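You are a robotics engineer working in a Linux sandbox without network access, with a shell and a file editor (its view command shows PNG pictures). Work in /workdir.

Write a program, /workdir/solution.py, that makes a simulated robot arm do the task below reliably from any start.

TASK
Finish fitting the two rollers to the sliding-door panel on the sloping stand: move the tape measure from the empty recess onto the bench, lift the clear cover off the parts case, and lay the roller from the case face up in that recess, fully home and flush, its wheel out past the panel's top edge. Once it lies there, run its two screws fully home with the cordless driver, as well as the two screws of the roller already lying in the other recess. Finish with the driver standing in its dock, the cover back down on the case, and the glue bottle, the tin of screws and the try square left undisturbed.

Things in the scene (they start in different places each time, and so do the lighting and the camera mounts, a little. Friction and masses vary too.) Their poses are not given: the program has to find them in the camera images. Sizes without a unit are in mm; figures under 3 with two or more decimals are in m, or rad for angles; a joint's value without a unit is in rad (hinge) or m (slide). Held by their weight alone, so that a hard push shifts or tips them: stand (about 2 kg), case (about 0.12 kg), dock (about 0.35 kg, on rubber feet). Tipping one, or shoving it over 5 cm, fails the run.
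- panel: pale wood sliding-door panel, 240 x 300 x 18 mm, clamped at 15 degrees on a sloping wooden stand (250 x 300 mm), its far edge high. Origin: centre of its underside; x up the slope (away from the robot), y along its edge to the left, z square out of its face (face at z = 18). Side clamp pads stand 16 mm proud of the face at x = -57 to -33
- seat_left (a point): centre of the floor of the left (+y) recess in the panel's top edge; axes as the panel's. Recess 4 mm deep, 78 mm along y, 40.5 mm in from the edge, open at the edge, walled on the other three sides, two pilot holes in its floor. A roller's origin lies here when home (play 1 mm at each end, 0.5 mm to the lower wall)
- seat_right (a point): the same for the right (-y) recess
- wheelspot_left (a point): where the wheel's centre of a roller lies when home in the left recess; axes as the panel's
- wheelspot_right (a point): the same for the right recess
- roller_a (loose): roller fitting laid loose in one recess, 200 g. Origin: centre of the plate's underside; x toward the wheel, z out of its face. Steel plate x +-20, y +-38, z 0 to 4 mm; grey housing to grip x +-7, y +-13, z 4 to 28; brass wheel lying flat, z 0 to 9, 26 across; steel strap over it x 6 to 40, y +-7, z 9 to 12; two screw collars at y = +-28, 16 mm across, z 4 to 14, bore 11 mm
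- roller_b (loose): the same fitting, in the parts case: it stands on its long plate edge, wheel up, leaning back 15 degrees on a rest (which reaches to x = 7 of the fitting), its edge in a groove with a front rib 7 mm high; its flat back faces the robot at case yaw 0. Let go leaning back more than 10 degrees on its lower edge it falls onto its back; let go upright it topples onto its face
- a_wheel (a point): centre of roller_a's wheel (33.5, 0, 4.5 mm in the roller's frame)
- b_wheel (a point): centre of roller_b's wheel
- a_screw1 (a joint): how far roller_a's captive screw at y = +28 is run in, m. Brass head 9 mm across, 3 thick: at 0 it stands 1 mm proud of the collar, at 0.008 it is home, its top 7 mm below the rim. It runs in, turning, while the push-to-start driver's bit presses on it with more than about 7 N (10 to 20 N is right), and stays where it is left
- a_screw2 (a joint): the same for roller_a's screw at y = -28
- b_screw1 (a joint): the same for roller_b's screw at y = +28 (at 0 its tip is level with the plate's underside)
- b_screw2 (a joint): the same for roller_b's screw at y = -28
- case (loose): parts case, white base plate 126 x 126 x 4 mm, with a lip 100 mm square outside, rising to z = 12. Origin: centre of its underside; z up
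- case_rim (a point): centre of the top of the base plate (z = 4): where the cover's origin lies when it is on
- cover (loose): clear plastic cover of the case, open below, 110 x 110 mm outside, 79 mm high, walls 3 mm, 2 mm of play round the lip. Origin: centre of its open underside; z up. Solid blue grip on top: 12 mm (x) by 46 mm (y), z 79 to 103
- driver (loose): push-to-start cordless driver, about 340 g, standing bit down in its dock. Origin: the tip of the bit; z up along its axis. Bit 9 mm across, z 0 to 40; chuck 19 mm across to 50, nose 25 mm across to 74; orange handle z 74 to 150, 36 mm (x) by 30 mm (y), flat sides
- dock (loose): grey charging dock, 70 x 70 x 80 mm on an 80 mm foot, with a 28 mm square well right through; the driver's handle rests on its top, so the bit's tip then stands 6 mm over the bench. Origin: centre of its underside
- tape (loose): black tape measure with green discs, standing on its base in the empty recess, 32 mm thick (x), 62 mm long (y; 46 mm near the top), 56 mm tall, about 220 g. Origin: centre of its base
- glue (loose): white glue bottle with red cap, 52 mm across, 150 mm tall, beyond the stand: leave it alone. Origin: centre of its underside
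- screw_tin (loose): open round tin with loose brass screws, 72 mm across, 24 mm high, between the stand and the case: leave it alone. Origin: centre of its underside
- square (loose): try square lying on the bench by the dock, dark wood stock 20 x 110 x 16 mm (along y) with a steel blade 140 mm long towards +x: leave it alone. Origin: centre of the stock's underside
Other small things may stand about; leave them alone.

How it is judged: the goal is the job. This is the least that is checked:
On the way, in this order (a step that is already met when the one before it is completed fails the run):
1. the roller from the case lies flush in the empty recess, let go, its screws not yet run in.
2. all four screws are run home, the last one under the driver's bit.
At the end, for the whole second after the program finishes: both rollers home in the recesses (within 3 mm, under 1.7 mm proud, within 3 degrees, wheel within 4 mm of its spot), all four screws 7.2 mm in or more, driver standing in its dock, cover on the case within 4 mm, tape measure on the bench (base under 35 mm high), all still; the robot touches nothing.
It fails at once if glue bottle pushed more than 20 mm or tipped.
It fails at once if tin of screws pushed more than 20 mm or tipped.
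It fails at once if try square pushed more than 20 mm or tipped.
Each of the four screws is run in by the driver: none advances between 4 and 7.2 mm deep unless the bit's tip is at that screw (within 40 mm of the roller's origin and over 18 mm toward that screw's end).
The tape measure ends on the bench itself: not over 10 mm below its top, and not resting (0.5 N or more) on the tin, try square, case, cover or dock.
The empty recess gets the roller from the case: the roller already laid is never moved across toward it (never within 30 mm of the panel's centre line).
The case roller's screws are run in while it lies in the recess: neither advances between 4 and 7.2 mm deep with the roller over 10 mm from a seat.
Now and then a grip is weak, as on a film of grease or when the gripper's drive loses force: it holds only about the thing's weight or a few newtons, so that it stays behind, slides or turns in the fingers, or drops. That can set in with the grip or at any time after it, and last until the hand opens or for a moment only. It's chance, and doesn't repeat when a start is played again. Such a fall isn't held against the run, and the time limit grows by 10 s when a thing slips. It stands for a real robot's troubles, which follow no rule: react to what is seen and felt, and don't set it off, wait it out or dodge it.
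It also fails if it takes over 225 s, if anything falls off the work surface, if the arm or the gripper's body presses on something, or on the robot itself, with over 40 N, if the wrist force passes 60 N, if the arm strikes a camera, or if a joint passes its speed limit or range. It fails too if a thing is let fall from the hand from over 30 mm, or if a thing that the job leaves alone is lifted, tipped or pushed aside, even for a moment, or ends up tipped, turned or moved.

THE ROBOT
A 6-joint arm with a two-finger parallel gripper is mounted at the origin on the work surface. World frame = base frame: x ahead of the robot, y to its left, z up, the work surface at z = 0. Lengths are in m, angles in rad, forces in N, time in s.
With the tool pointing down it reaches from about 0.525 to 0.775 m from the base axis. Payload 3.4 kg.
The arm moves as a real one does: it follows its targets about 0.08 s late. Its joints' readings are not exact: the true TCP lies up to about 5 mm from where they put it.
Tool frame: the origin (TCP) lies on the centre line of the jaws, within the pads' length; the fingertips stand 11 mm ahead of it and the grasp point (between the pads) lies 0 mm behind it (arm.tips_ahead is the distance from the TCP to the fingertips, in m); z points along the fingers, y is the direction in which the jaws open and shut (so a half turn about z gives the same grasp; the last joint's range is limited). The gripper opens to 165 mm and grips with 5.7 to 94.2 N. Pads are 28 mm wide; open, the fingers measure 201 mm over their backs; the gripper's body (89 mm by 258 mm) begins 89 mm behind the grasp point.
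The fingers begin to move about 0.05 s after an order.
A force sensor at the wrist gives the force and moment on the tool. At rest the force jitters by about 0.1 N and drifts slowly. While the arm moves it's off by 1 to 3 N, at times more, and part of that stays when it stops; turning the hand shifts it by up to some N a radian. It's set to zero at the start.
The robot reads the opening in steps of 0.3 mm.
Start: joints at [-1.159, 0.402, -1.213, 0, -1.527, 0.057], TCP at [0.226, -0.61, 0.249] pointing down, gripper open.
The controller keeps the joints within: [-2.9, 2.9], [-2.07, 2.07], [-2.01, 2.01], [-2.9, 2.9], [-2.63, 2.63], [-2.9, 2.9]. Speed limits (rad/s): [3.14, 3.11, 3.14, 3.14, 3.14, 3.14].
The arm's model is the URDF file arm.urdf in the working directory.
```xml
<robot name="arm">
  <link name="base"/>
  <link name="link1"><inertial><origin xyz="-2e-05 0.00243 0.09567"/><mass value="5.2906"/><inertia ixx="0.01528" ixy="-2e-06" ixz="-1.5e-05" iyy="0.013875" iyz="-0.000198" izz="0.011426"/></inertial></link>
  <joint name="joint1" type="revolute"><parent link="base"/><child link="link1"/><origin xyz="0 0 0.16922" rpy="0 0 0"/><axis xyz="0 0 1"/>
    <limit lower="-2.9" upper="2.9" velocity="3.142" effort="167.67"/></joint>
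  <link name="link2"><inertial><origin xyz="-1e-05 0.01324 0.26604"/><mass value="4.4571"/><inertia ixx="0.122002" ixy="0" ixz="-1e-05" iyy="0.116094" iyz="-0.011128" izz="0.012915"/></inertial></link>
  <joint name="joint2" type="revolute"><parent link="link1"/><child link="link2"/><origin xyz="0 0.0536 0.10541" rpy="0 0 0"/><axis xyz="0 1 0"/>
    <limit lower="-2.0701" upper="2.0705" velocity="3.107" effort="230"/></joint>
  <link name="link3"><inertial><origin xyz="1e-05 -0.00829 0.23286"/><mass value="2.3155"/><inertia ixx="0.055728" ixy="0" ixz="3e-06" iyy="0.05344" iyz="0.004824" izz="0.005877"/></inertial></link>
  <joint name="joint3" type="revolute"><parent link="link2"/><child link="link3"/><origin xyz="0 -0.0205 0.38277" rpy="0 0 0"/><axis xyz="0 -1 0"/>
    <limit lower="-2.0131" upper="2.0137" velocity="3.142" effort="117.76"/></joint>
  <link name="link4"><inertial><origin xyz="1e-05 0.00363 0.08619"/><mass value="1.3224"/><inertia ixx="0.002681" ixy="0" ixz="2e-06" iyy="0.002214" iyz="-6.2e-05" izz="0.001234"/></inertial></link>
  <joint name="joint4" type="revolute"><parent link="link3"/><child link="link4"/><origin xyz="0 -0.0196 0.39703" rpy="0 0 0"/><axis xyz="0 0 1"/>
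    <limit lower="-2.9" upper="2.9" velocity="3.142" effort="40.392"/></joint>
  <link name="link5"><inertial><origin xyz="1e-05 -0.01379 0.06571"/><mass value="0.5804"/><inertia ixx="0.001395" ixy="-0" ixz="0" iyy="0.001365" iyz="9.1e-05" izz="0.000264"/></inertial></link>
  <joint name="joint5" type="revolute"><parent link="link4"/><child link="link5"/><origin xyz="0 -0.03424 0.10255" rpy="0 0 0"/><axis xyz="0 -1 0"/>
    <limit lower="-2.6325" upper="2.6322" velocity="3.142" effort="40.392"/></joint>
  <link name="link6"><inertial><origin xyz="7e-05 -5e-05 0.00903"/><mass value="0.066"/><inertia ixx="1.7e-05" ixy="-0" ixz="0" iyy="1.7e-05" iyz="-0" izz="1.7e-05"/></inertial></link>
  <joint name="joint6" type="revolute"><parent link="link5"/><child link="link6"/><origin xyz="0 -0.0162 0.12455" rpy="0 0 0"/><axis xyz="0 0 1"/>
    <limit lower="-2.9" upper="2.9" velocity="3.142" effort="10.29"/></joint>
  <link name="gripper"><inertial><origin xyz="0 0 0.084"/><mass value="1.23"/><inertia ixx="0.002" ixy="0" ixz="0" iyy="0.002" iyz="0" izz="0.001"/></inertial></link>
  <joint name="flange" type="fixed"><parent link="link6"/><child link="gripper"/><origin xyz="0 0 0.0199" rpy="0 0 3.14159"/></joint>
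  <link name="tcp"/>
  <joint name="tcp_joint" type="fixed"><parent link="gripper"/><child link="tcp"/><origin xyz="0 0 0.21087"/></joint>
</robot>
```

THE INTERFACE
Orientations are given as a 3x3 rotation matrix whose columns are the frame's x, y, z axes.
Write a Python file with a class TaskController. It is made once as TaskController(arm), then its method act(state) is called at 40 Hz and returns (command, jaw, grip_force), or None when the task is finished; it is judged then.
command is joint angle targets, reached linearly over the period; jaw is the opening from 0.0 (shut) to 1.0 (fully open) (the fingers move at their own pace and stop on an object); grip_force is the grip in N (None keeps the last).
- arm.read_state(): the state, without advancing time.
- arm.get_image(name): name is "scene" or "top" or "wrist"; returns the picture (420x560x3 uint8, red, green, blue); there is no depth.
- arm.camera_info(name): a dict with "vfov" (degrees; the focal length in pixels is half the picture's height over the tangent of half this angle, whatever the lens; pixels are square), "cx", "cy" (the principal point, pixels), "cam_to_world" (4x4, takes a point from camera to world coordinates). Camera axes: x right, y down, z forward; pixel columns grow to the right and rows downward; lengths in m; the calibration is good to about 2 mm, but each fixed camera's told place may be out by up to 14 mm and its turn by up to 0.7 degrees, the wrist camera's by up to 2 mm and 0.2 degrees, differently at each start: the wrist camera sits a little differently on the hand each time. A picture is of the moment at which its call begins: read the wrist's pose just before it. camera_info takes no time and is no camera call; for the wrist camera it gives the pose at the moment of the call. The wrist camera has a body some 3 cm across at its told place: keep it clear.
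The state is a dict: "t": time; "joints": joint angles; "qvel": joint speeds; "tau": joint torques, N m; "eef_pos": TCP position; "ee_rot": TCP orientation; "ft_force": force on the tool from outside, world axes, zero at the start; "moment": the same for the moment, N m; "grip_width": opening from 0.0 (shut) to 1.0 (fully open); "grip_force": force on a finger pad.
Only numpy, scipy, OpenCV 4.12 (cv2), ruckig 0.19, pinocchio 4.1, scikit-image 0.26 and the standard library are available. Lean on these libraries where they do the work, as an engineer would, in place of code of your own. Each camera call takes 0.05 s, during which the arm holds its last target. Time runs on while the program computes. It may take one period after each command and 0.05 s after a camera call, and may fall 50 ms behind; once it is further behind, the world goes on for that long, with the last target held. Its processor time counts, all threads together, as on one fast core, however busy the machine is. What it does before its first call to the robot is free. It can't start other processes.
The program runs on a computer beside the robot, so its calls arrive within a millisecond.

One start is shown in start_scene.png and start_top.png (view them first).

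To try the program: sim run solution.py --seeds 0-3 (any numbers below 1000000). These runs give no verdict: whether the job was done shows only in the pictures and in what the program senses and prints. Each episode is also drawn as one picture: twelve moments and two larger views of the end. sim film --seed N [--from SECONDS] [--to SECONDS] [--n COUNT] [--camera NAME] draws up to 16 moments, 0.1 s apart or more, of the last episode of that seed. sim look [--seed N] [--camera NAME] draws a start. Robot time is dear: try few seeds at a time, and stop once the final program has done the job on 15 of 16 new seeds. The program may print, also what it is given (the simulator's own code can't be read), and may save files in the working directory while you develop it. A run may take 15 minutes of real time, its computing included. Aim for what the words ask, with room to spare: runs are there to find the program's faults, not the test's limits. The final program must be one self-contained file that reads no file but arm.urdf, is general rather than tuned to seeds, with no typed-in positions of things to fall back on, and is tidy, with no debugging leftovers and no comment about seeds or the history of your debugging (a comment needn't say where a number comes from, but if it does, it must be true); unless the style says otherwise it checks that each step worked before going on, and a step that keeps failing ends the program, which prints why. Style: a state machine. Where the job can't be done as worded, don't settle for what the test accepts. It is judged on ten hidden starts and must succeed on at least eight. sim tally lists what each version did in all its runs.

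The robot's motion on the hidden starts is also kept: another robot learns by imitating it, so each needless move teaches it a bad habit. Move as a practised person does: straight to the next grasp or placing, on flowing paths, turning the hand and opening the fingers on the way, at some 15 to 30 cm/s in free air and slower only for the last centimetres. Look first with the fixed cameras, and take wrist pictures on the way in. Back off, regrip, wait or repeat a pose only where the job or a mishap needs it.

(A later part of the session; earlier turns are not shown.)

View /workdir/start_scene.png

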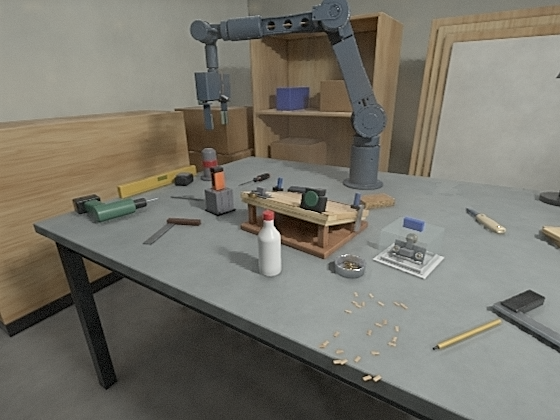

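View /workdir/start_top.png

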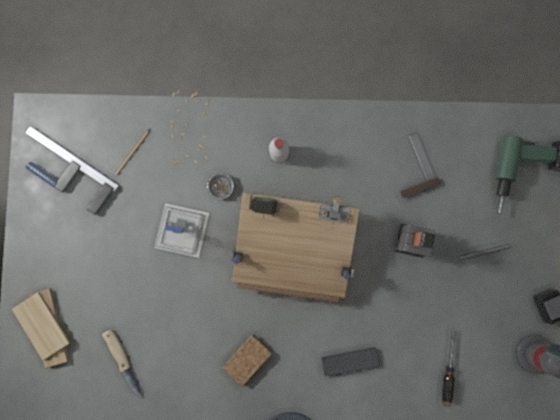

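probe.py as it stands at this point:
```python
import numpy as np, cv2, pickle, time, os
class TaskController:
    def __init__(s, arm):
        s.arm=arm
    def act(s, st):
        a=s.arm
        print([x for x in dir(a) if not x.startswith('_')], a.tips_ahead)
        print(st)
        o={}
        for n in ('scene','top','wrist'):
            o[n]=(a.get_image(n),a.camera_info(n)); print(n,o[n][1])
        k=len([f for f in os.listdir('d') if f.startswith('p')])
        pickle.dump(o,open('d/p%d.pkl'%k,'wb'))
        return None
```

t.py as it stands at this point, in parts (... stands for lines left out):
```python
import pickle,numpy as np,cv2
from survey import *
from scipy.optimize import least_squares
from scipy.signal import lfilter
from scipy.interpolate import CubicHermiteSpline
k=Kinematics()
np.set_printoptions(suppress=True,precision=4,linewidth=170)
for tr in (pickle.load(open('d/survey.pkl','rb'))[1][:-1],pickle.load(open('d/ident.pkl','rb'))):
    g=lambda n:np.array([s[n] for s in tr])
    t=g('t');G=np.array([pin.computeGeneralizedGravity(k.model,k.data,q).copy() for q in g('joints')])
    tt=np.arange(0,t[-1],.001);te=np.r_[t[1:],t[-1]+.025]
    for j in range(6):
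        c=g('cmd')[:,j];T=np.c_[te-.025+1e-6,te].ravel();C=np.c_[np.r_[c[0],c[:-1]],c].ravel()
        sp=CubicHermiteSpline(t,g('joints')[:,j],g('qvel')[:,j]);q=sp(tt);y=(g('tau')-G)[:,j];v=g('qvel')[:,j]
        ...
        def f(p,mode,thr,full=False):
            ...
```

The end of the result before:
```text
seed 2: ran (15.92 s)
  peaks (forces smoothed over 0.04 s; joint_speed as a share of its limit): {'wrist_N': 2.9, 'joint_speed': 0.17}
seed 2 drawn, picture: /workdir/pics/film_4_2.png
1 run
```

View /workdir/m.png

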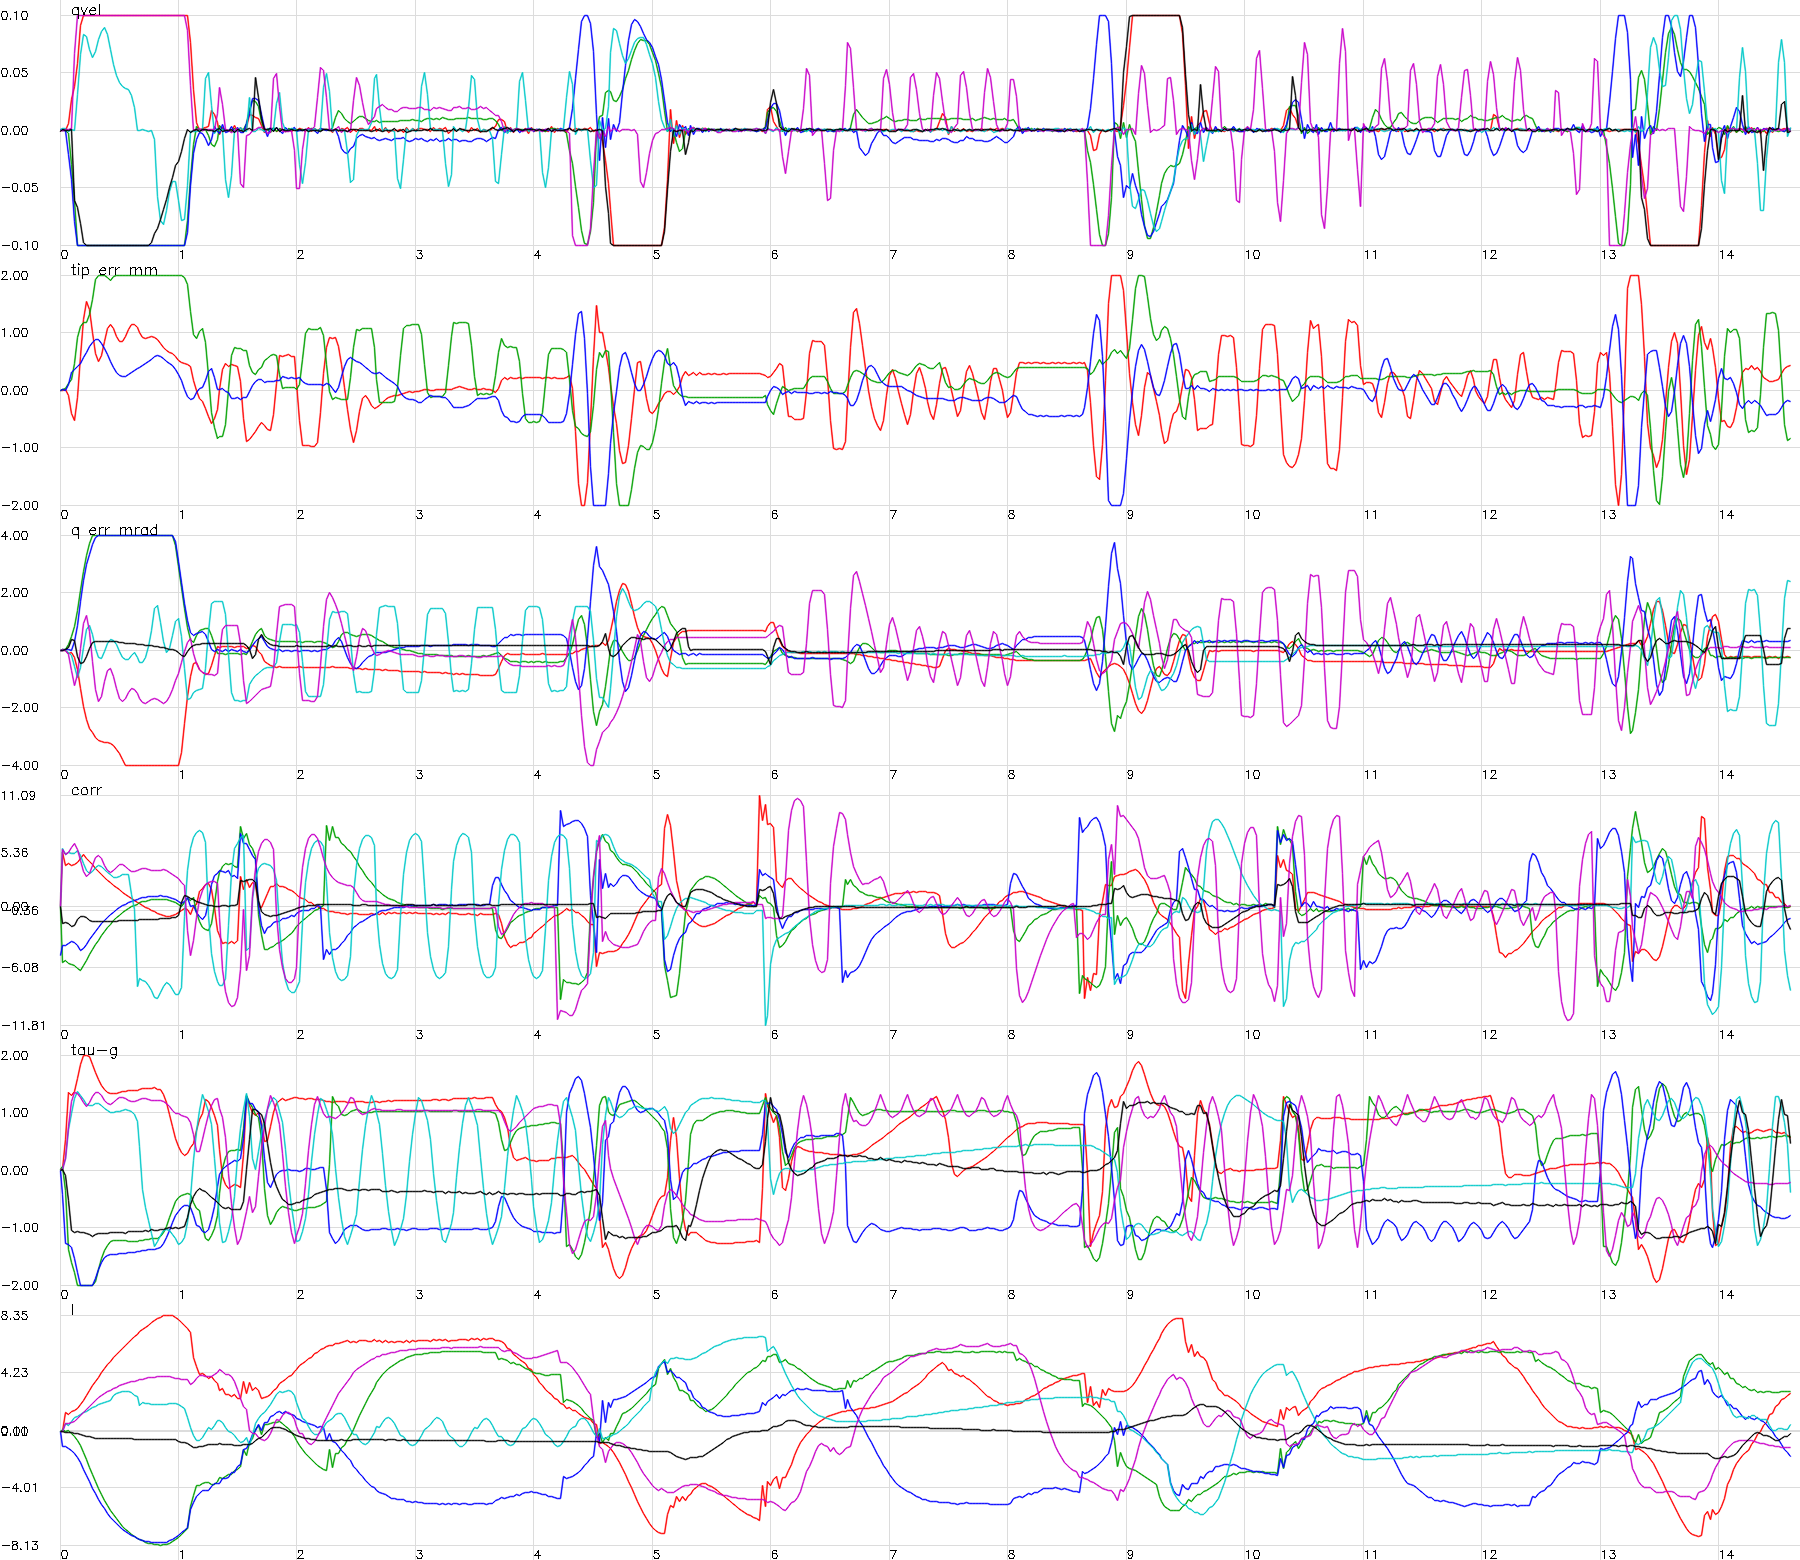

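```bash
cd /workdir; cat > src/c_vision.py <<'E'


# ---------------------------------------------------------------- edge models (sizes in mm)

class Model:
    """Points along a thing's edges, and the boxes that can hide them."""

    def __init__(self, step=2.0):
        self.step = step
        self.points, self.tangents = np.zeros((0, 3)), np.zeros((0, 3))
        self.solids = np.zeros((0, 2, 3))

    def _edge(self, points, tangents):
        self.points = np.vstack([self.points, points * MM])
        self.tangents = np.vstack([self.tangents, np.broadcast_to(tangents, points.shape)])
        return self

    def line(self, *corners):
        corners = np.array(corners, float)
        for a, b in zip(corners, corners[1:]):
            length = np.linalg.norm(b - a)
            count = max(2, round(length / self.step))
            self._edge(a + np.outer((np.arange(count) + 0.5) / count, b - a), (b - a) / length)
        return self

    def rectangle(self, x, y, z):
        return self.line(*[(x[i], y[j], z) for i, j in ((0, 0), (0, 1), (1, 1), (1, 0), (0, 0))])

    def circle(self, centre, radius, u=EX, v=EY):
        angles = np.linspace(0, 2 * np.pi, max(20, round(6.3 * radius / self.step)), endpoint=False)[:, None]
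        return self._edge(centre + radius * (np.cos(angles) * u + np.sin(angles) * v),
                          np.cos(angles) * v - np.sin(angles) * u)

    def solid(self, x, y, z):
        self.solids = np.vstack([self.solids, np.array([x, y, z]).T[None] * MM])
        return self

    def box(self, x, y, z):
        for a in x:
            for b in y:
                self.line((a, b, z[0]), (a, b, z[1]))
        return self.rectangle(x, y, z[0]).rectangle(x, y, z[1]).solid(x, y, z)

    def cylinder(self, x, y, z, radius):
        for angle in np.array([15, 45, 75]) * DEG:
            a, b = radius * np.cos(angle), radius * np.sin(angle)
            self.solid((x - a, x + a), (y - b, y + b), z)
        return self.circle((x, y, z[0]), radius).circle((x, y, z[1]), radius)

    def include(self, other, shift=(0, 0, 0)):
        self.solids = np.vstack([self.solids, other.solids + np.array(shift) * MM])
        return self._edge(other.points / MM + shift, other.tangents)

    def hides(self, points, eye):
        """Which of the points cannot be seen from the eye, all in the model's frame."""
        rays = (eye - points + 1e-12)[:, None]
        low = (self.solids[:, 0] + 0.15 * MM - points[:, None]) / rays
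        high = (self.solids[:, 1] - 0.15 * MM - points[:, None]) / rays
        enter, leave = np.minimum(low, high).max(2), np.maximum(low, high).min(2)
        return ((enter < leave) & (leave > 0) & (enter < 1)).any(1)


def hand_model(opening):
    half = opening / MM / 2
    return (Model().solid((-16, 16), (half - 1, half + 19), (-90, 12.5))
            .solid((-16, 16), (-half - 19, 1 - half), (-90, 12.5)).solid((-46, 46), (-130, 130), (-200, -120))
            .solid((-30, 30), (-130, 130), (-120, -78)))


# ---------------------------------------------------------------- pictures

class View:
    """A picture, where it was taken from, and the things known to stand in the way."""

    def __init__(self, image, info, correction=np.eye(4), distortion=0.0):
        self.image = image
        self.pose = np.array(info["cam_to_world"]) @ correction
        self.focal = image.shape[0] / 2 / np.tan(info["vfov"] * DEG / 2)
        self.centre = np.array([info["cx"], info["cy"]])
        self.size = np.array(image.shape[1::-1])
        self.distortion = distortion
        self.smooth = cv2.GaussianBlur(image.astype(np.float32), (0, 0), 0.7)
        self.screens = []

    def project(self, points):
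        local = apply(inverse(self.pose), points)
        flat = local[..., :2] / np.maximum(local[..., 2:], 0.01)
        squared = np.minimum((flat ** 2).sum(-1, keepdims=True), 1.5)
        return self.centre + self.focal * flat * (1 + self.distortion * squared)

    def onto_plane(self, pixels, plane):
        """The points of the plane z = 0 of a frame that are seen at the pixels."""
        bent = flat = (np.asarray(pixels, float) - self.centre) / self.focal
        for _ in range(4):
            flat = bent / (1 + self.distortion * (flat ** 2).sum(-1, keepdims=True))
        rays = flat @ self.pose[:3, :2].T + self.pose[:3, 2]
        reach = (plane[:3, 3] - self.pose[:3, 3]) @ plane[:3, 2] / (rays @ plane[:3, 2])
        return self.pose[:3, 3] + rays * np.asarray(reach)[..., None]

    def visible(self, model, T):
        eye, world = self.pose[:3, 3], apply(T, model.points)
        pixels = self.project(world)
        keep = ((pixels > 4) & (pixels < self.size - 5)).all(1)
        for other, pose in [(model, T)] + self.screens:
            back = inverse(pose)
            keep[keep] = ~other.hides(apply(back, world[keep]), apply(back, eye))
        return model.points[keep], model.tangents[keep]

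    def _outline(self, points, tangents, T):
        pixels = self.project(apply(T, points))
        along = self.project(apply(T, points + 0.1 * MM * tangents)) - pixels
        along /= np.linalg.norm(along, axis=1, keepdims=True) + 1e-12
        return pixels, along[:, ::-1] * [-1, 1]

    def _edge_maps(self, low, high):
        """For eight directions, how clearly an edge runs through each pixel of a window."""
        window = cv2.warpAffine(self.smooth, np.array([[1.0, 0, -low[0]], [0, 1, -low[1]]]),
                                tuple(int(n) for n in high - low), flags=cv2.INTER_NEAREST,
                                borderMode=cv2.BORDER_REPLICATE)
        gx, gy = cv2.Sobel(window, -1, 1, 0, scale=1 / 8), cv2.Sobel(window, -1, 0, 1, scale=1 / 8)
        xx, yy, xy = (cv2.transform(product, np.full((1, 3), 1 / 3)) for product in (gx * gx, gy * gy, gx * gy))
        power = xx + yy
        maps = []
        for angle in np.arange(8) * np.pi / 4:
            aligned = (xx - yy) * float(np.cos(angle)) + xy * float(2 * np.sin(angle))
            strength = np.maximum(2 * aligned - power, 0) / (power + 12)
            maps.append(cv2.GaussianBlur(strength, (0, 0), 1.2) - 0.5 * cv2.blur(strength, (13, 13)))
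        return maps

    def search(self, model, guesses, reach):
        """Slide each guessed pose over the picture by up to reach (m); (score, pose), best first."""
        outlines = [(T, *self._outline(*self.visible(model, T), T)) for T in guesses]
        outlines = [outline for outline in outlines if len(outline[1]) > 12]
        if not outlines:
            return [(0.0, guesses[0])]
        middle = apply(guesses[0], model.points.mean(0))
        r = int(reach * self.focal / np.linalg.norm(middle - self.pose[:3, 3])) + 1
        every = np.vstack([pixels for _, pixels, _ in outlines])
        low, high = every.min(0).astype(int) - r - 2, every.max(0).astype(int) + r + 4
        maps, found = self._edge_maps(low, high), []
        for T, pixels, normals in outlines:
            bins = np.round(np.arctan2(normals[:, 1], normals[:, 0]) * 8 / np.pi).astype(int) % 8
            total = np.zeros((2 * r + 1, 2 * r + 1), np.float32)
            for (u, v), b in zip(np.round(pixels - low).astype(int).tolist(), bins.tolist()):
                total += maps[b][v - r:v + r + 1, u - r:u + r + 1]
            _, best, _, where = cv2.minMaxLoc(total)
            middle = apply(T, model.points.mean(0))
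            moved = self.onto_plane(self.project(middle) + where - r, frame(middle))
            found.append((best / (len(pixels) + 10), frame(moved - middle) @ T))
        return sorted(found, key=lambda item: -item[0])

    def _nearest_edges(self, pixels, normals, reach):
        """Distance along each normal to the likeliest edge, and that edge's strength."""
        steps = np.arange(-reach - 1, reach + 1.1, 0.5)
        spots = (pixels[:, None] + steps[:, None] * normals[:, None]).astype(np.float32)
        along = (normals[:, None, ::-1] * [-1, 1]).astype(np.float32)
        profile = sum(cv2.remap(self.smooth, spots + k * along, None, cv2.INTER_CUBIC,
                                borderMode=cv2.BORDER_REPLICATE) for k in (-1, 0, 1)) / 3
        slope = np.sqrt(((profile[:, 2:] - profile[:, :-2]) ** 2).mean(2))
        before, here, after = slope[:, :-2], slope[:, 1:-1], slope[:, 2:]
        merit = ((here >= before) & (here > after)) * here / (here + 8) * np.exp(-(steps[2:-2] / reach) ** 2)
        pick = np.arange(len(pixels)), merit.argmax(1)
        bend = np.minimum(before[pick] - 2 * here[pick] + after[pick], -1e-6)
        distance = steps[2:-2][pick[1]] + np.clip(0.25 * (before[pick] - after[pick]) / bend, -0.25, 0.25)
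        return distance, here[pick] * (merit[pick] > 0)

    def refine(self, model, T, spread, reaches=(4, 3, 2.5, 2, 2)):
        """Pull a pose onto the picture's edges; returns (share of edges matched, pose).

        spread is how far the pose may be out along (mm) and about (degrees) its own axes.
        """
        points, tangents = self.visible(model, T)
        if len(points) < 8:
            return 0.0, T
        stiffness = np.diag(1 / (np.maximum(spread, 1e-3) * np.repeat([MM, DEG], 3)) ** 2)
        moved = np.zeros(6)
        for reach in reaches:
            pixels, normals = self._outline(points, tangents, T)
            distance, strength = self._nearest_edges(pixels, normals, reach)
            slopes = np.stack([((self.project(apply(T, points + 1e-5 * axis)) - pixels) * normals).sum(1) / 1e-5
                               for axis in np.eye(3)], 1)
            J = np.hstack([slopes, np.cross(points, slopes)])
            step = np.zeros(6)
            for _ in range(3):
                weight = strength ** 2 / (strength ** 2 + 25) / (1 + ((distance - J @ step) / (0.3 * reach)) ** 2)
                step = np.linalg.solve(J.T * weight @ J + stiffness, J.T @ (weight * distance) - stiffness @ moved)
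            T, moved = T @ frame(step[:3], rot(step[3:])), moved + step
        return float(np.mean((np.abs(distance - J @ step) < 0.9) & (strength > 3))), T
E
cat > viz.py <<'E'
import numpy as np,cv2
def overlay(v,items,size=640,pad=25,box=None):
    P=[v.project((v.visible(m,T)[0])@T[:3,:3].T+T[:3,3]) for m,T in items]
    A=np.vstack(P+[np.zeros((0,2))]) 
    if len(A)==0: A=np.array([[0,0],[560,420.]])
    c=(A.min(0)+A.max(0))/2;r=(A.max(0)-A.min(0)).max()/2+pad
    if box: c,r=np.array(box[:2]),box[2]
    s=size/2/r
    im=cv2.warpAffine(np.ascontiguousarray(v.image[:,:,::-1]),np.array([[s,0,size/2-s*c[0]],[0,s,size/2-s*c[1]]]),(size,size),flags=cv2.INTER_CUBIC)
    for p,col in zip(P,[(0,0,255),(0,255,0),(255,255,0)]*3):
        for x in (p-c)*s+size/2: cv2.circle(im,(int(x[0]*16),int(x[1]*16)),16,col,-1,cv2.LINE_AA,4)
    return im
def sheet(ims,fn='m.png',n=3):
    ims=list(ims)
    while len(ims)%n: ims.append(ims[0]*0)
    cv2.imwrite(fn,np.vstack([np.hstack(ims[i:i+n]) for i in range(0,len(ims),n)]))
def show(T):
    from scipy.spatial.transform import Rotation as R
    return '%s %s'%((T[:3,3]*1e3).round(1),R.from_matrix(T[:3,:3]).as_euler('xyz',degrees=True).round(1))
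np.set_printoptions(suppress=True,linewidth=170)
E
cat src/a_motion.py src/c_vision.py > lib.py; cat > t.py <<'E'
from lib import *
from viz import *
import pickle,time
L,tr=pickle.load(open('d/survey.pkl','rb'))
W=[l for l in L if l[0]=='wrist']
def V(i):
    l=W[i];v=View(l[1],l[2]);v.H=frame(l[3]['eef_pos'],l[3]['ee_rot']);v.w=l[3]['grip_width']*JAW_SPAN;v.screens=[(hand_model(v.w),v.H)];return v
R=Model().box((-20,20),(-38,38),(0,4)).box((-7,7),(-13,13),(4,28)).box((6,40),(-7,7),(9,12)).cylinder(33.5,0,(0,9),13)
for y in(-28,28):R.cylinder(0,y,(4,14),8).circle((0,y,15),4.5)
P=frame((.64,-.059,.125))@turn(EZ,-6.3*DEG)@turn(EY,-15*DEG)
ims=[]
def fit(i,M,T,sp,reach=.03):
    v=V(i);t=time.time();s,T=v.search(M,[T@turn(EZ,a*DEG) for a in(-3,0,3)],reach)[0];t1=time.time();q,T=v.refine(M,T,sp);print(i,round(s,2),round(q,2),show(T),round(t1-t,3),round(time.time()-t1,3));ims.append(overlay(v,[(M,T)]));return v,T
for i in(3,4,5): v,TR=fit(i,R,P@offset(-20,-95,-4),(5,5,8,1,1,2))
PM=Model(3).rectangle((-240,0),(-150,150),0)
v,T=fit(5,PM,TR@offset(20,95,4),(1,5,8,1,1,2),.01);print(show(inverse(T)@TR))
print(apply(inverse(T),v.onto_plane(np.array([[272,437],[631,411],[629,442]])/1.7-.2,T))*1e3)
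C=Model(3).rectangle((-63,63),(-63,63),4)
for i in (7,8,9): fit(i,C,frame((.535,.36,0))@turn(EZ,6*DEG),(5,5,8,.3,.3,2))
G=Model(1.5).box((-6,6),(-23,23),(79,103))
for i in (7,8,9): fit(i,G,frame((.535,.36,0))@turn(EZ,6*DEG),(5,5,8,.3,.3,2))
D=Model().box((-35,35),(-35,35),(4,80)).rectangle((-40,40),(-40,40),4).box((-18,18),(-15,15),(80,156)).box((-19,19),(-16,16),(156,170))
for i in(1,2): fit(i,D,frame((.553,-.32,0)),(5,5,8,.3,.3,2))
sheet(ims[:6],'m0.png');sheet(ims[6:],'m1.png')
ims=[]
for i in (0,1,4,5,7,9):
    v=V(i);v.screens=[];h=v.w/2/MM;F=Model()
    for s in(-1,1):F.line((14,s*h,-39),(14,s*h,11),(14,s*(h+8),11),(14,s*(h+8),-39),(14,s*h,-39))
    ims.append(overlay(v,[(F,v.H)]))
sheet(ims,'m2.png')
E
python3 t.py
```

View /workdir/m0.png

View /workdir/m1.png

View /workdir/m2.png

```text
3 0.3 0.73 [ 599.1 -144.6  105.3] [  0.4 -13.9  -6.9] 0.069 0.039
4 0.3 0.7 [ 599.8 -146.1  109.1] [ -0.8 -14.6  -6.1] 0.066 0.034
5 0.29 0.74 [ 598.4 -145.9  106. ] [ -1.3 -13.5  -6.6] 0.04 0.04
5 0.34 0.79 [628.4 -57.8 114.1] [ -0.7 -14.7  -6.8] 0.035 0.021
[-20.8 -90.9  -4. ] [-0.6  1.2  0.1]
[[-61.10908953  90.94835186  -0.        ]
 [-44.3363833  -91.0152728   -0.        ]
 [-60.91585372 -91.09164721  -0.        ]]
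7 0.41 1.0 [514.8 356.1  -1.2] [0.  0.  6.5] 0.023 0.019
8 0.33 1.0 [515.3 355.7  -1.2] [0.  0.  6.4] 0.049 0.016
9 0.45 1.0 [517.2 357.3  -0.1] [-0.   0.   6.6] 0.025 0.016
7 0.41 0.77 [511.8 355.3  -6.9] [0.  0.  6.7] 0.016 0.019
8 0.38 0.99 [512.9 355.   -2.1] [ 0.  -0.   6.6] 0.021 0.016
9 0.45 0.68 [515.5 356.8  -4.4] [-0.   0.1  4.3] 0.016 0.018
1 0.27 0.67 [ 548.6 -319.1   -4.6] [ 0.1 -0.   4.1] 0.04 0.04
2 0.3 0.7 [ 548.6 -319.6   -2.7] [0.1 0.  4.2] 0.05 0.039
```

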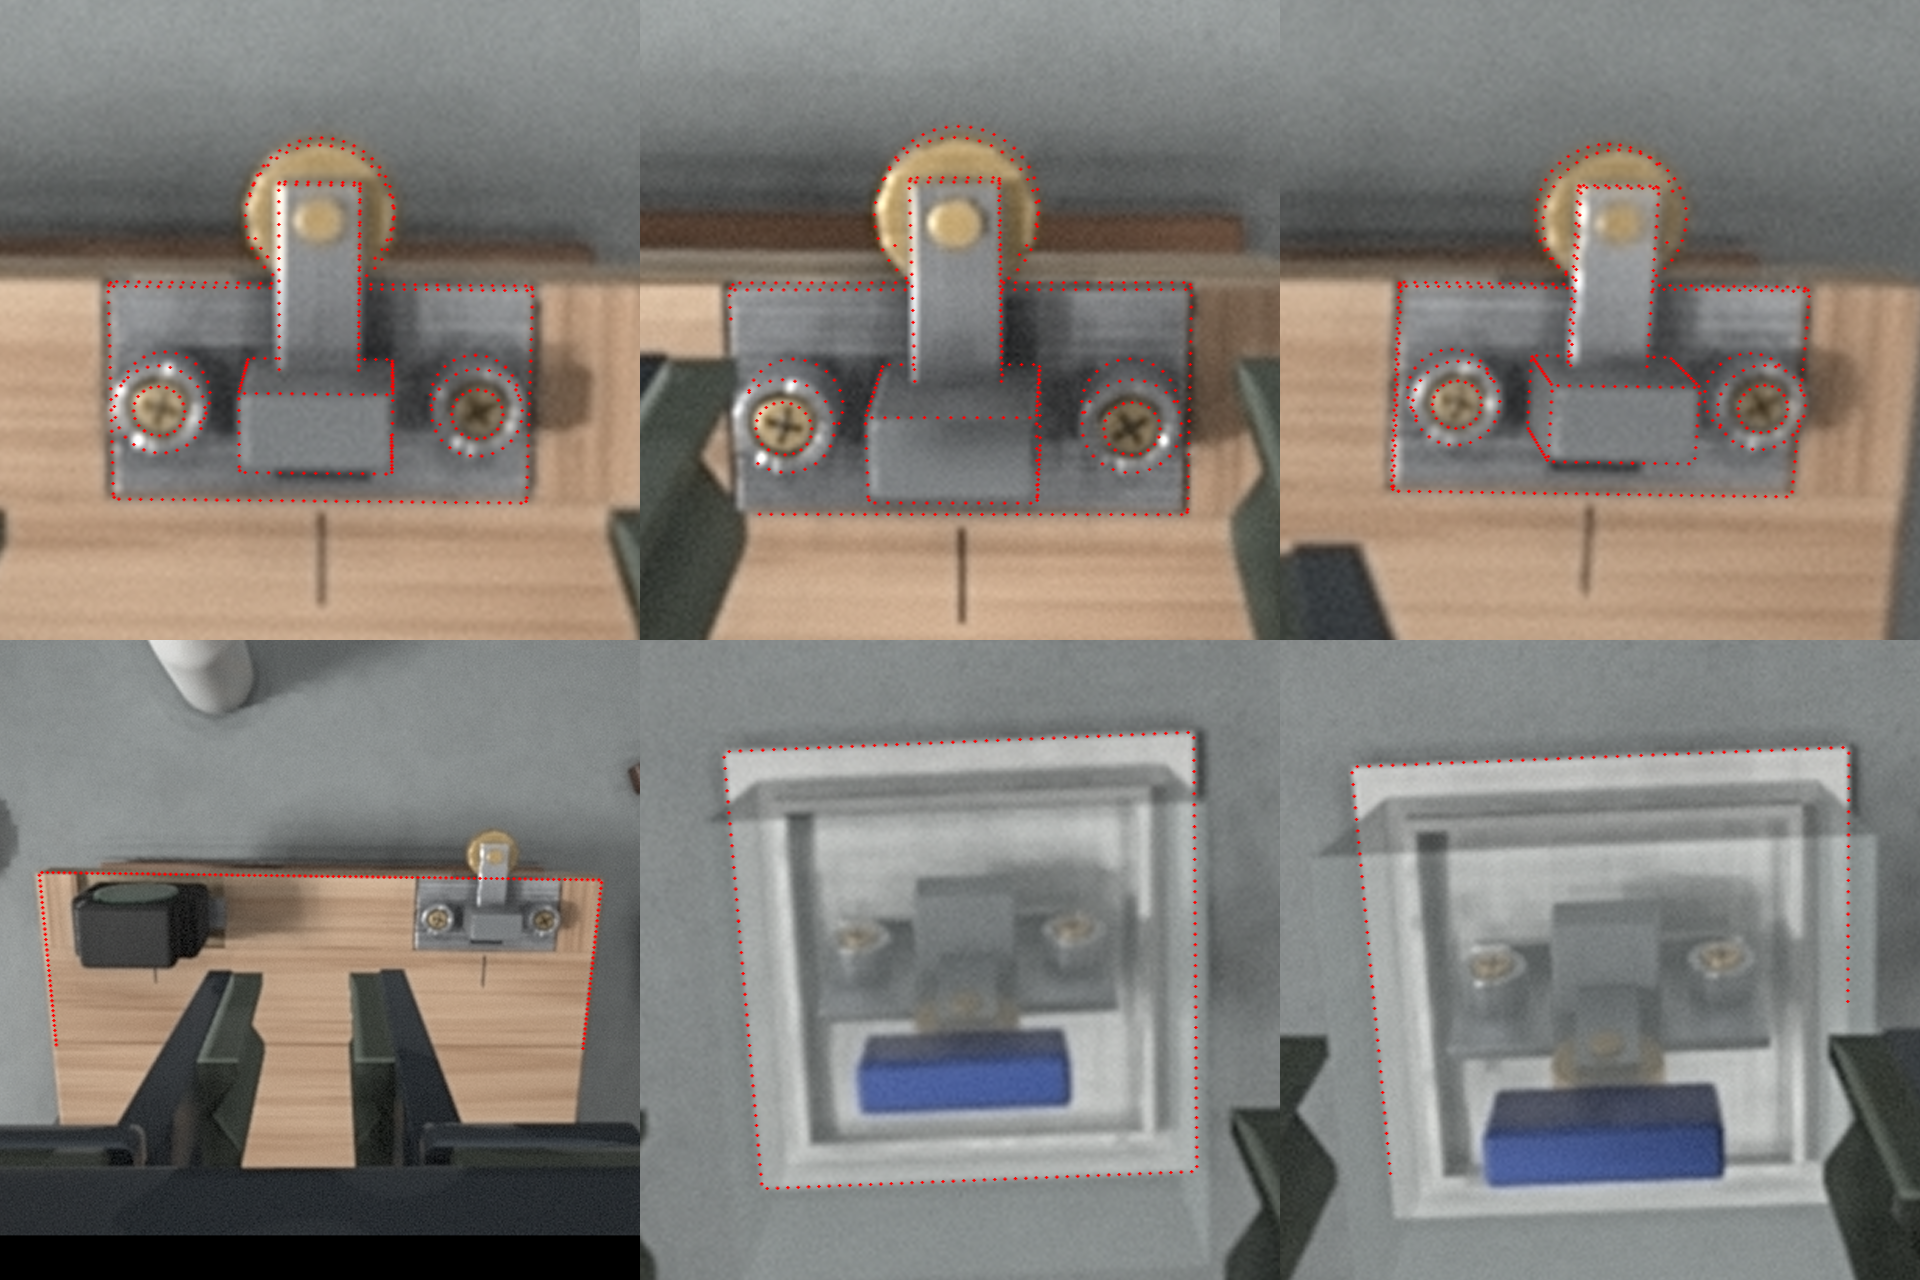

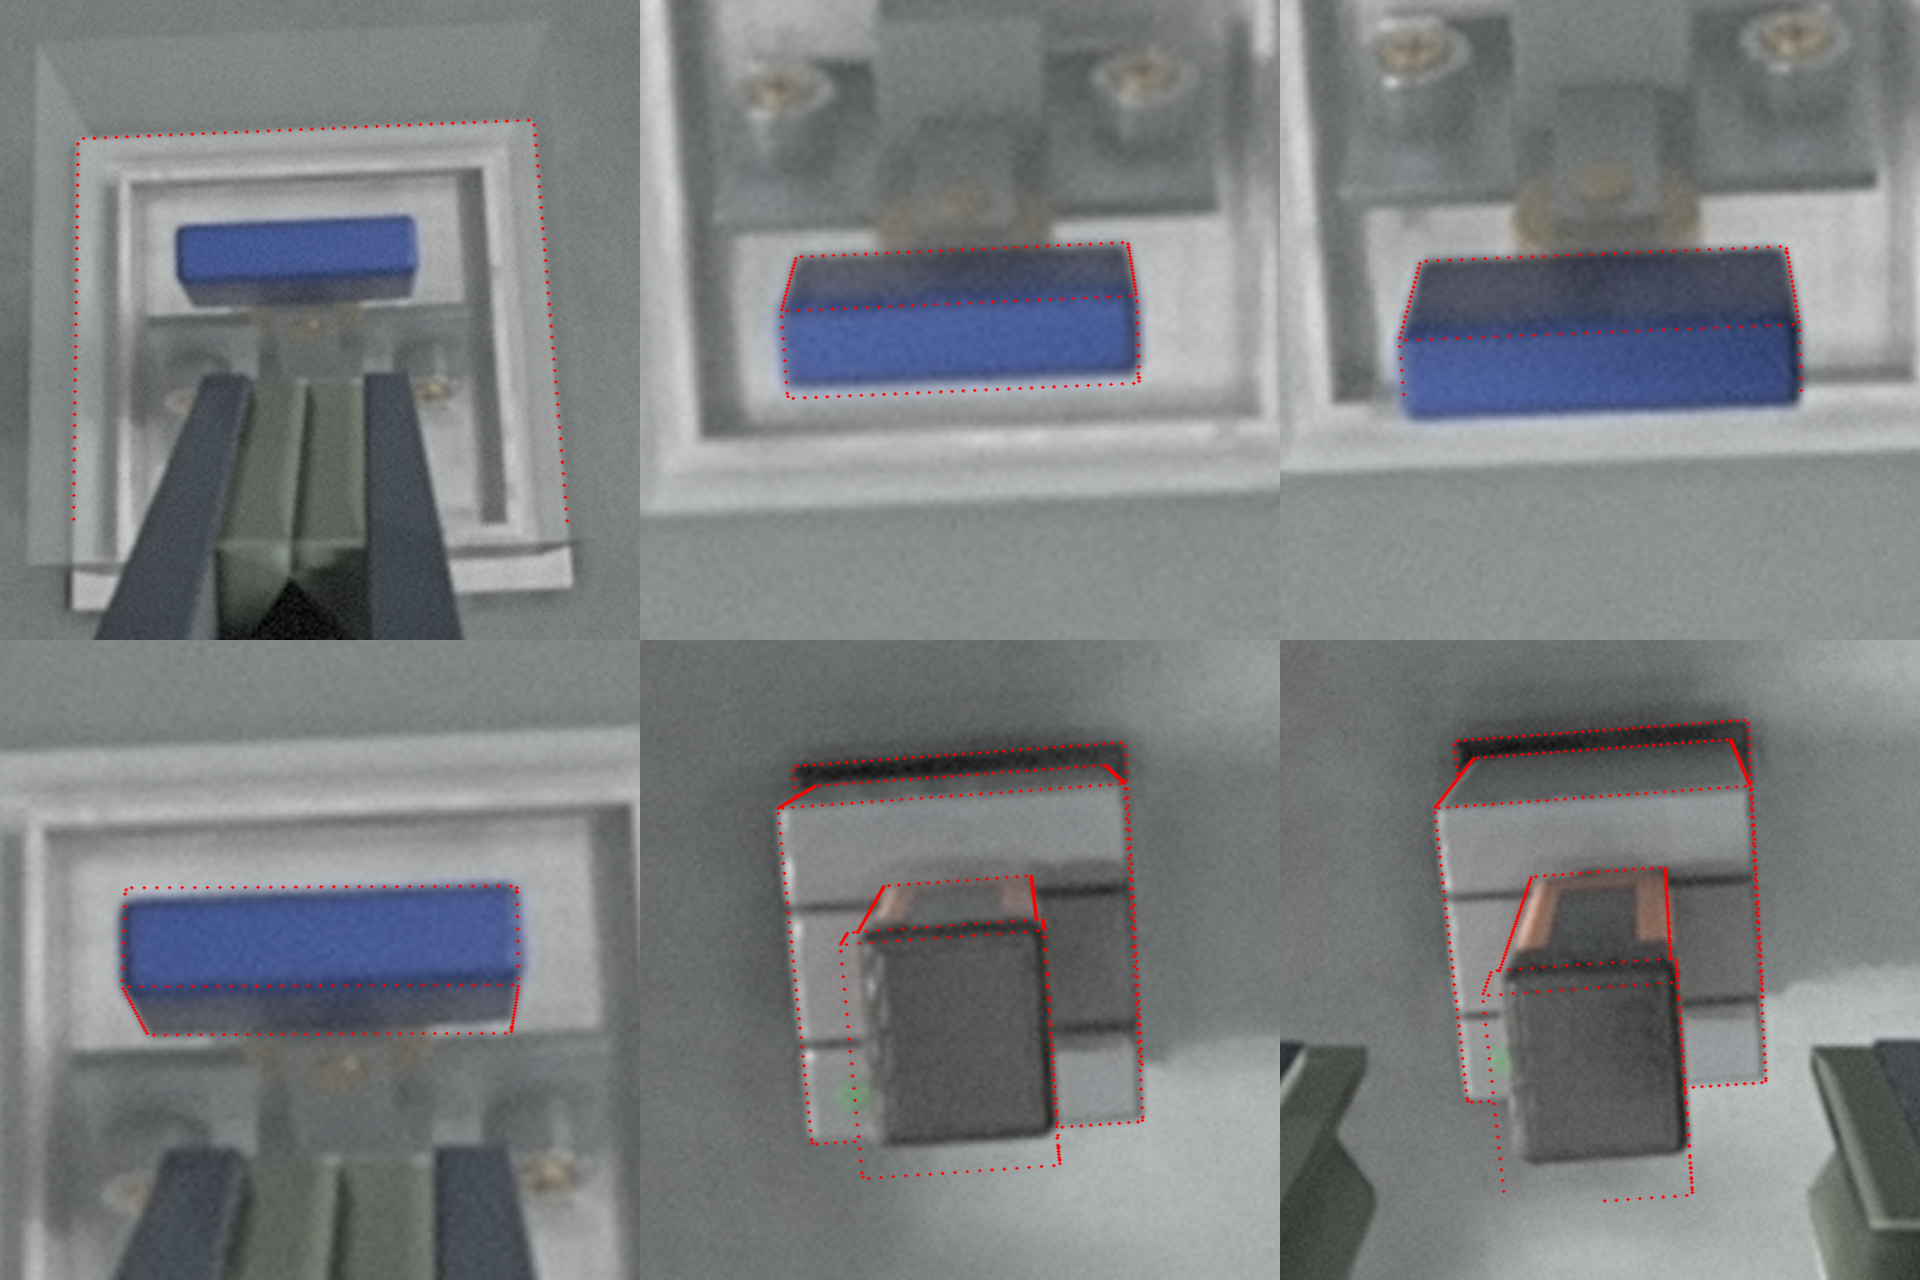

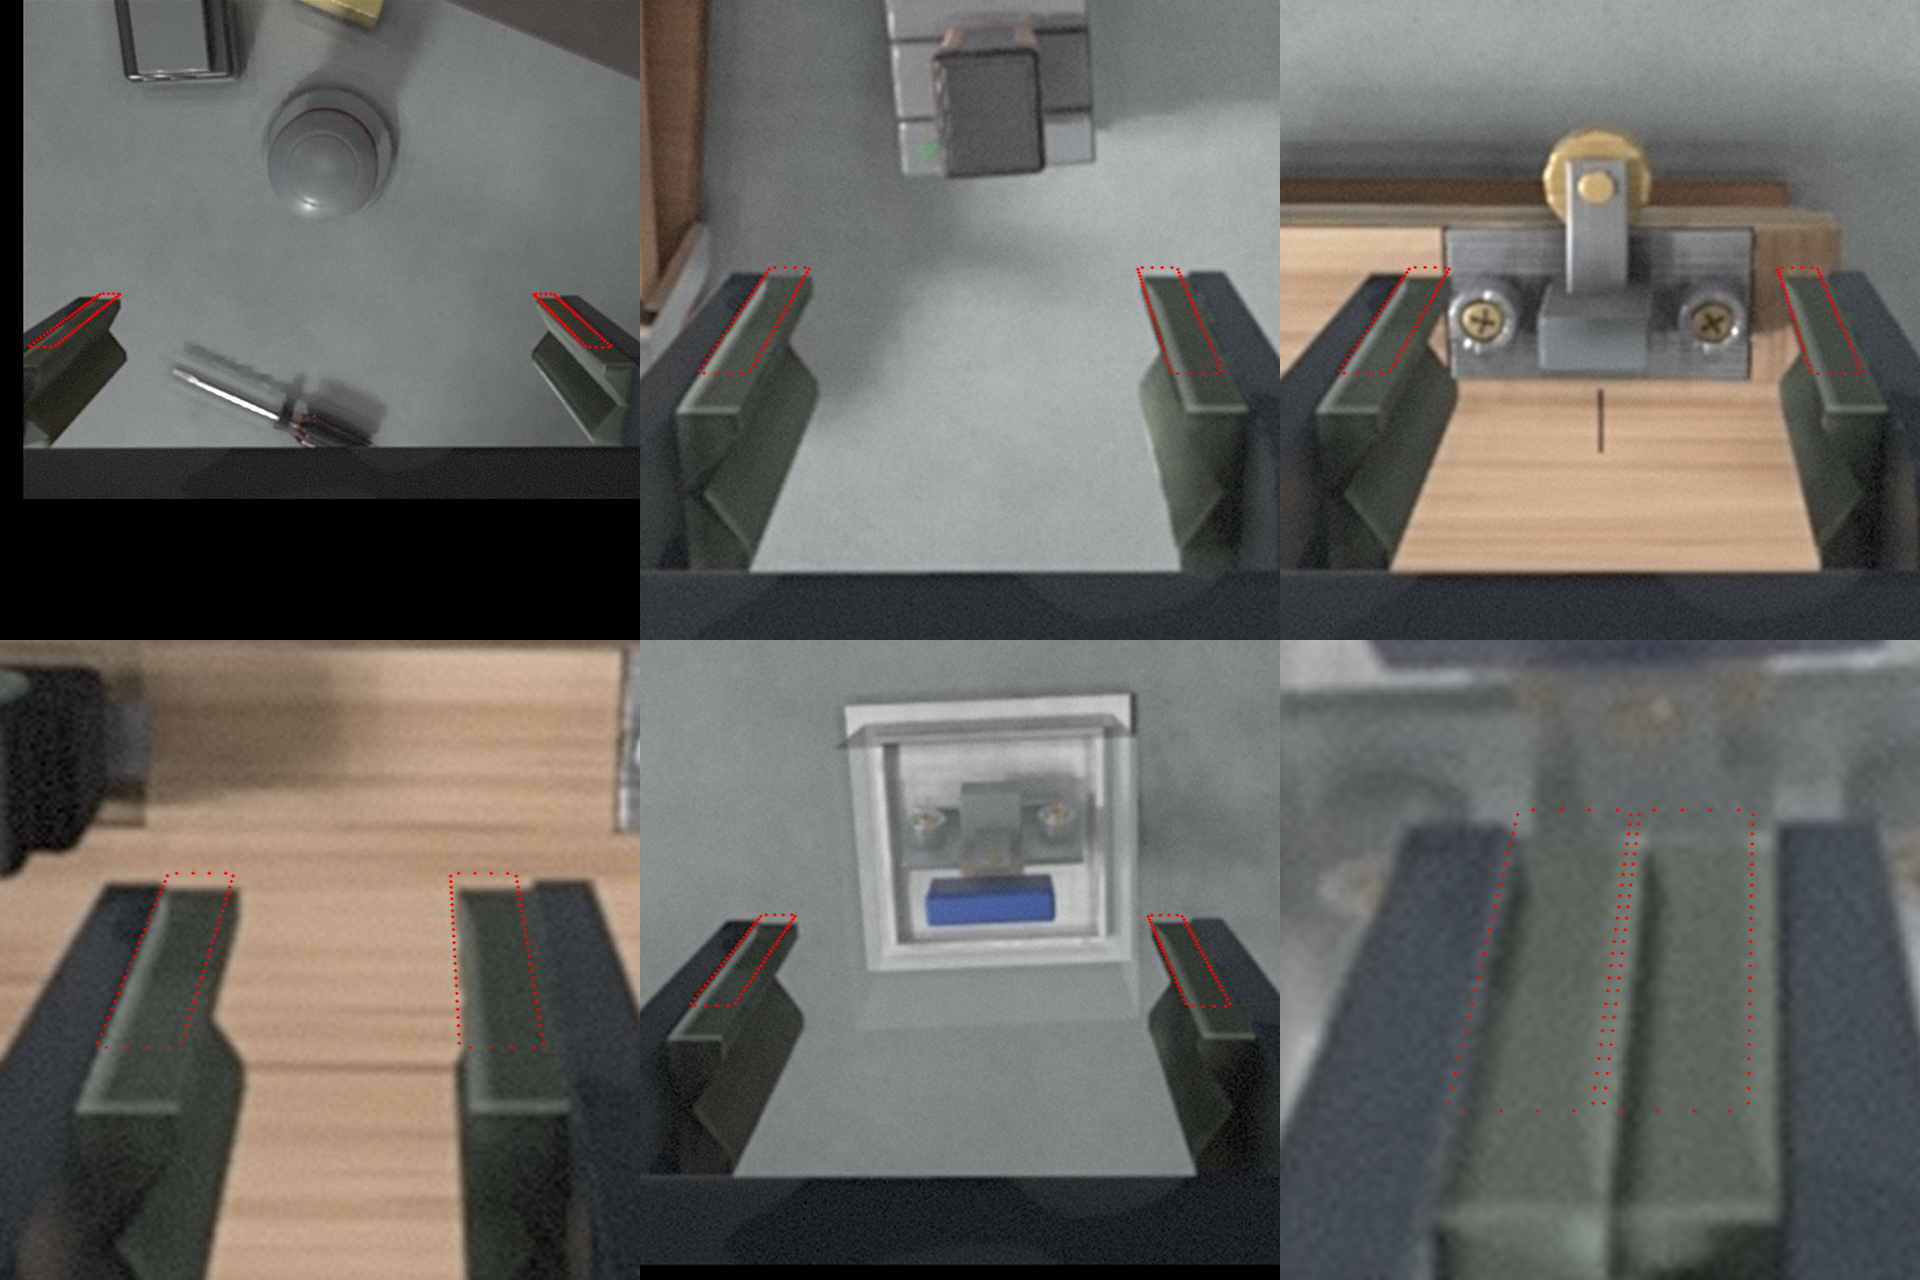

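```bash
cd /workdir; cat > probe.py <<'E'
import numpy as np, pickle
class TaskController:
    def __init__(s, arm): s.arm=arm
    def act(s, st):
        a=s.arm;o={'st':st}
        for n in ('wrist','scene','top'):
            c=a.camera_info(n);o[n]=(a.get_image(n),c)
        k='%d'%(o['top'][1]['cx']*1e3);print(k,[(round(o[n][1]['vfov'],1)) for n in('wrist','top')],st['ee_rot'].T@(o['wrist'][1]['cam_to_world'][:3,3]-st['eef_pos']))
        pickle.dump(o,open('d/s%s.pkl'%k,'wb'))
E
sim run probe.py --seeds 0-13 | grep -v -e peaks -e printed; cat > t.py <<'E'
from lib import *
from viz import *
import pickle,glob
ims=[];tops=[]
for f in sorted(glob.glob('d/s[0-9]*.pkl')):
    o=pickle.load(open(f,'rb'));st=o['st'];H=frame(st['eef_pos'],st['ee_rot']);h=st['grip_width']*82.5
    v=View(*o['wrist']);F=Model()
    for s in(-1,1):F.line((14,s*(h+8),-50),(14,s*h,-50),(14,s*h,11),(14,s*(h+15),11))
    F.line((44.5,-30,-125),(44.5,40,-125))
    ims.append(overlay(v,[(F,H)],950,box=(280,210,280))[500:800]);tops.append(o['top'][0][60:,:480,::-1])
sheet(ims[:10],'m0.png',2);sheet(tops,'m1.png',4)
E
python3 t.py
```

View /workdir/m0.png

View /workdir/m1.png

```text
seed 0: ran (1.45 s)
    288548 [50.0, 46.1] [ 0.08488618  0.00932813 -0.19190428]
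seed 1: ran (1.45 s)
    288548 [50.0, 46.1] [ 0.08488618  0.00933146 -0.19190889]
seed 2: ran (1.45 s)
    288548 [50.0, 46.1] [ 0.0848879   0.00933554 -0.19190686]
seed 3: ran (1.45 s)
    288548 [50.0, 46.1] [ 0.08488585  0.00933151 -0.19190926]
seed 4: ran (1.45 s)
    288548 [50.0, 46.1] [ 0.08488549  0.00933401 -0.19190866]
seed 5: ran (1.45 s)
    288548 [50.0, 46.1] [ 0.08488796  0.00933166 -0.19190472]
seed 6: ran (1.45 s)
    288548 [50.0, 46.1] [ 0.08488753  0.00932816 -0.19190646]
seed 7: ran (1.45 s)
    288548 [50.0, 46.1] [ 0.08488457  0.00933184 -0.19190975]
seed 8: ran (1.45 s)
    288548 [50.0, 46.1] [ 0.08488811  0.00933249 -0.19191008]
seed 9: ran (1.45 s)
    288548 [50.0, 46.1] [ 0.08489003  0.00933686 -0.19190006]
seed 10: ran (1.45 s)
    288548 [50.0, 46.1] [ 0.08488615  0.00933167 -0.19191107]
seed 11: ran (1.45 s)
    288548 [50.0, 46.1] [ 0.0848874   0.00933609 -0.1919091 ]
seed 12: ran (1.45 s)
    288548 [50.0, 46.1] [ 0.08488692  0.00933138 -0.19190972]
seed 13: ran (1.45 s)
    288548 [50.0, 46.1] [ 0.08488924  0.0093349  -0.19190349]
14 run
```

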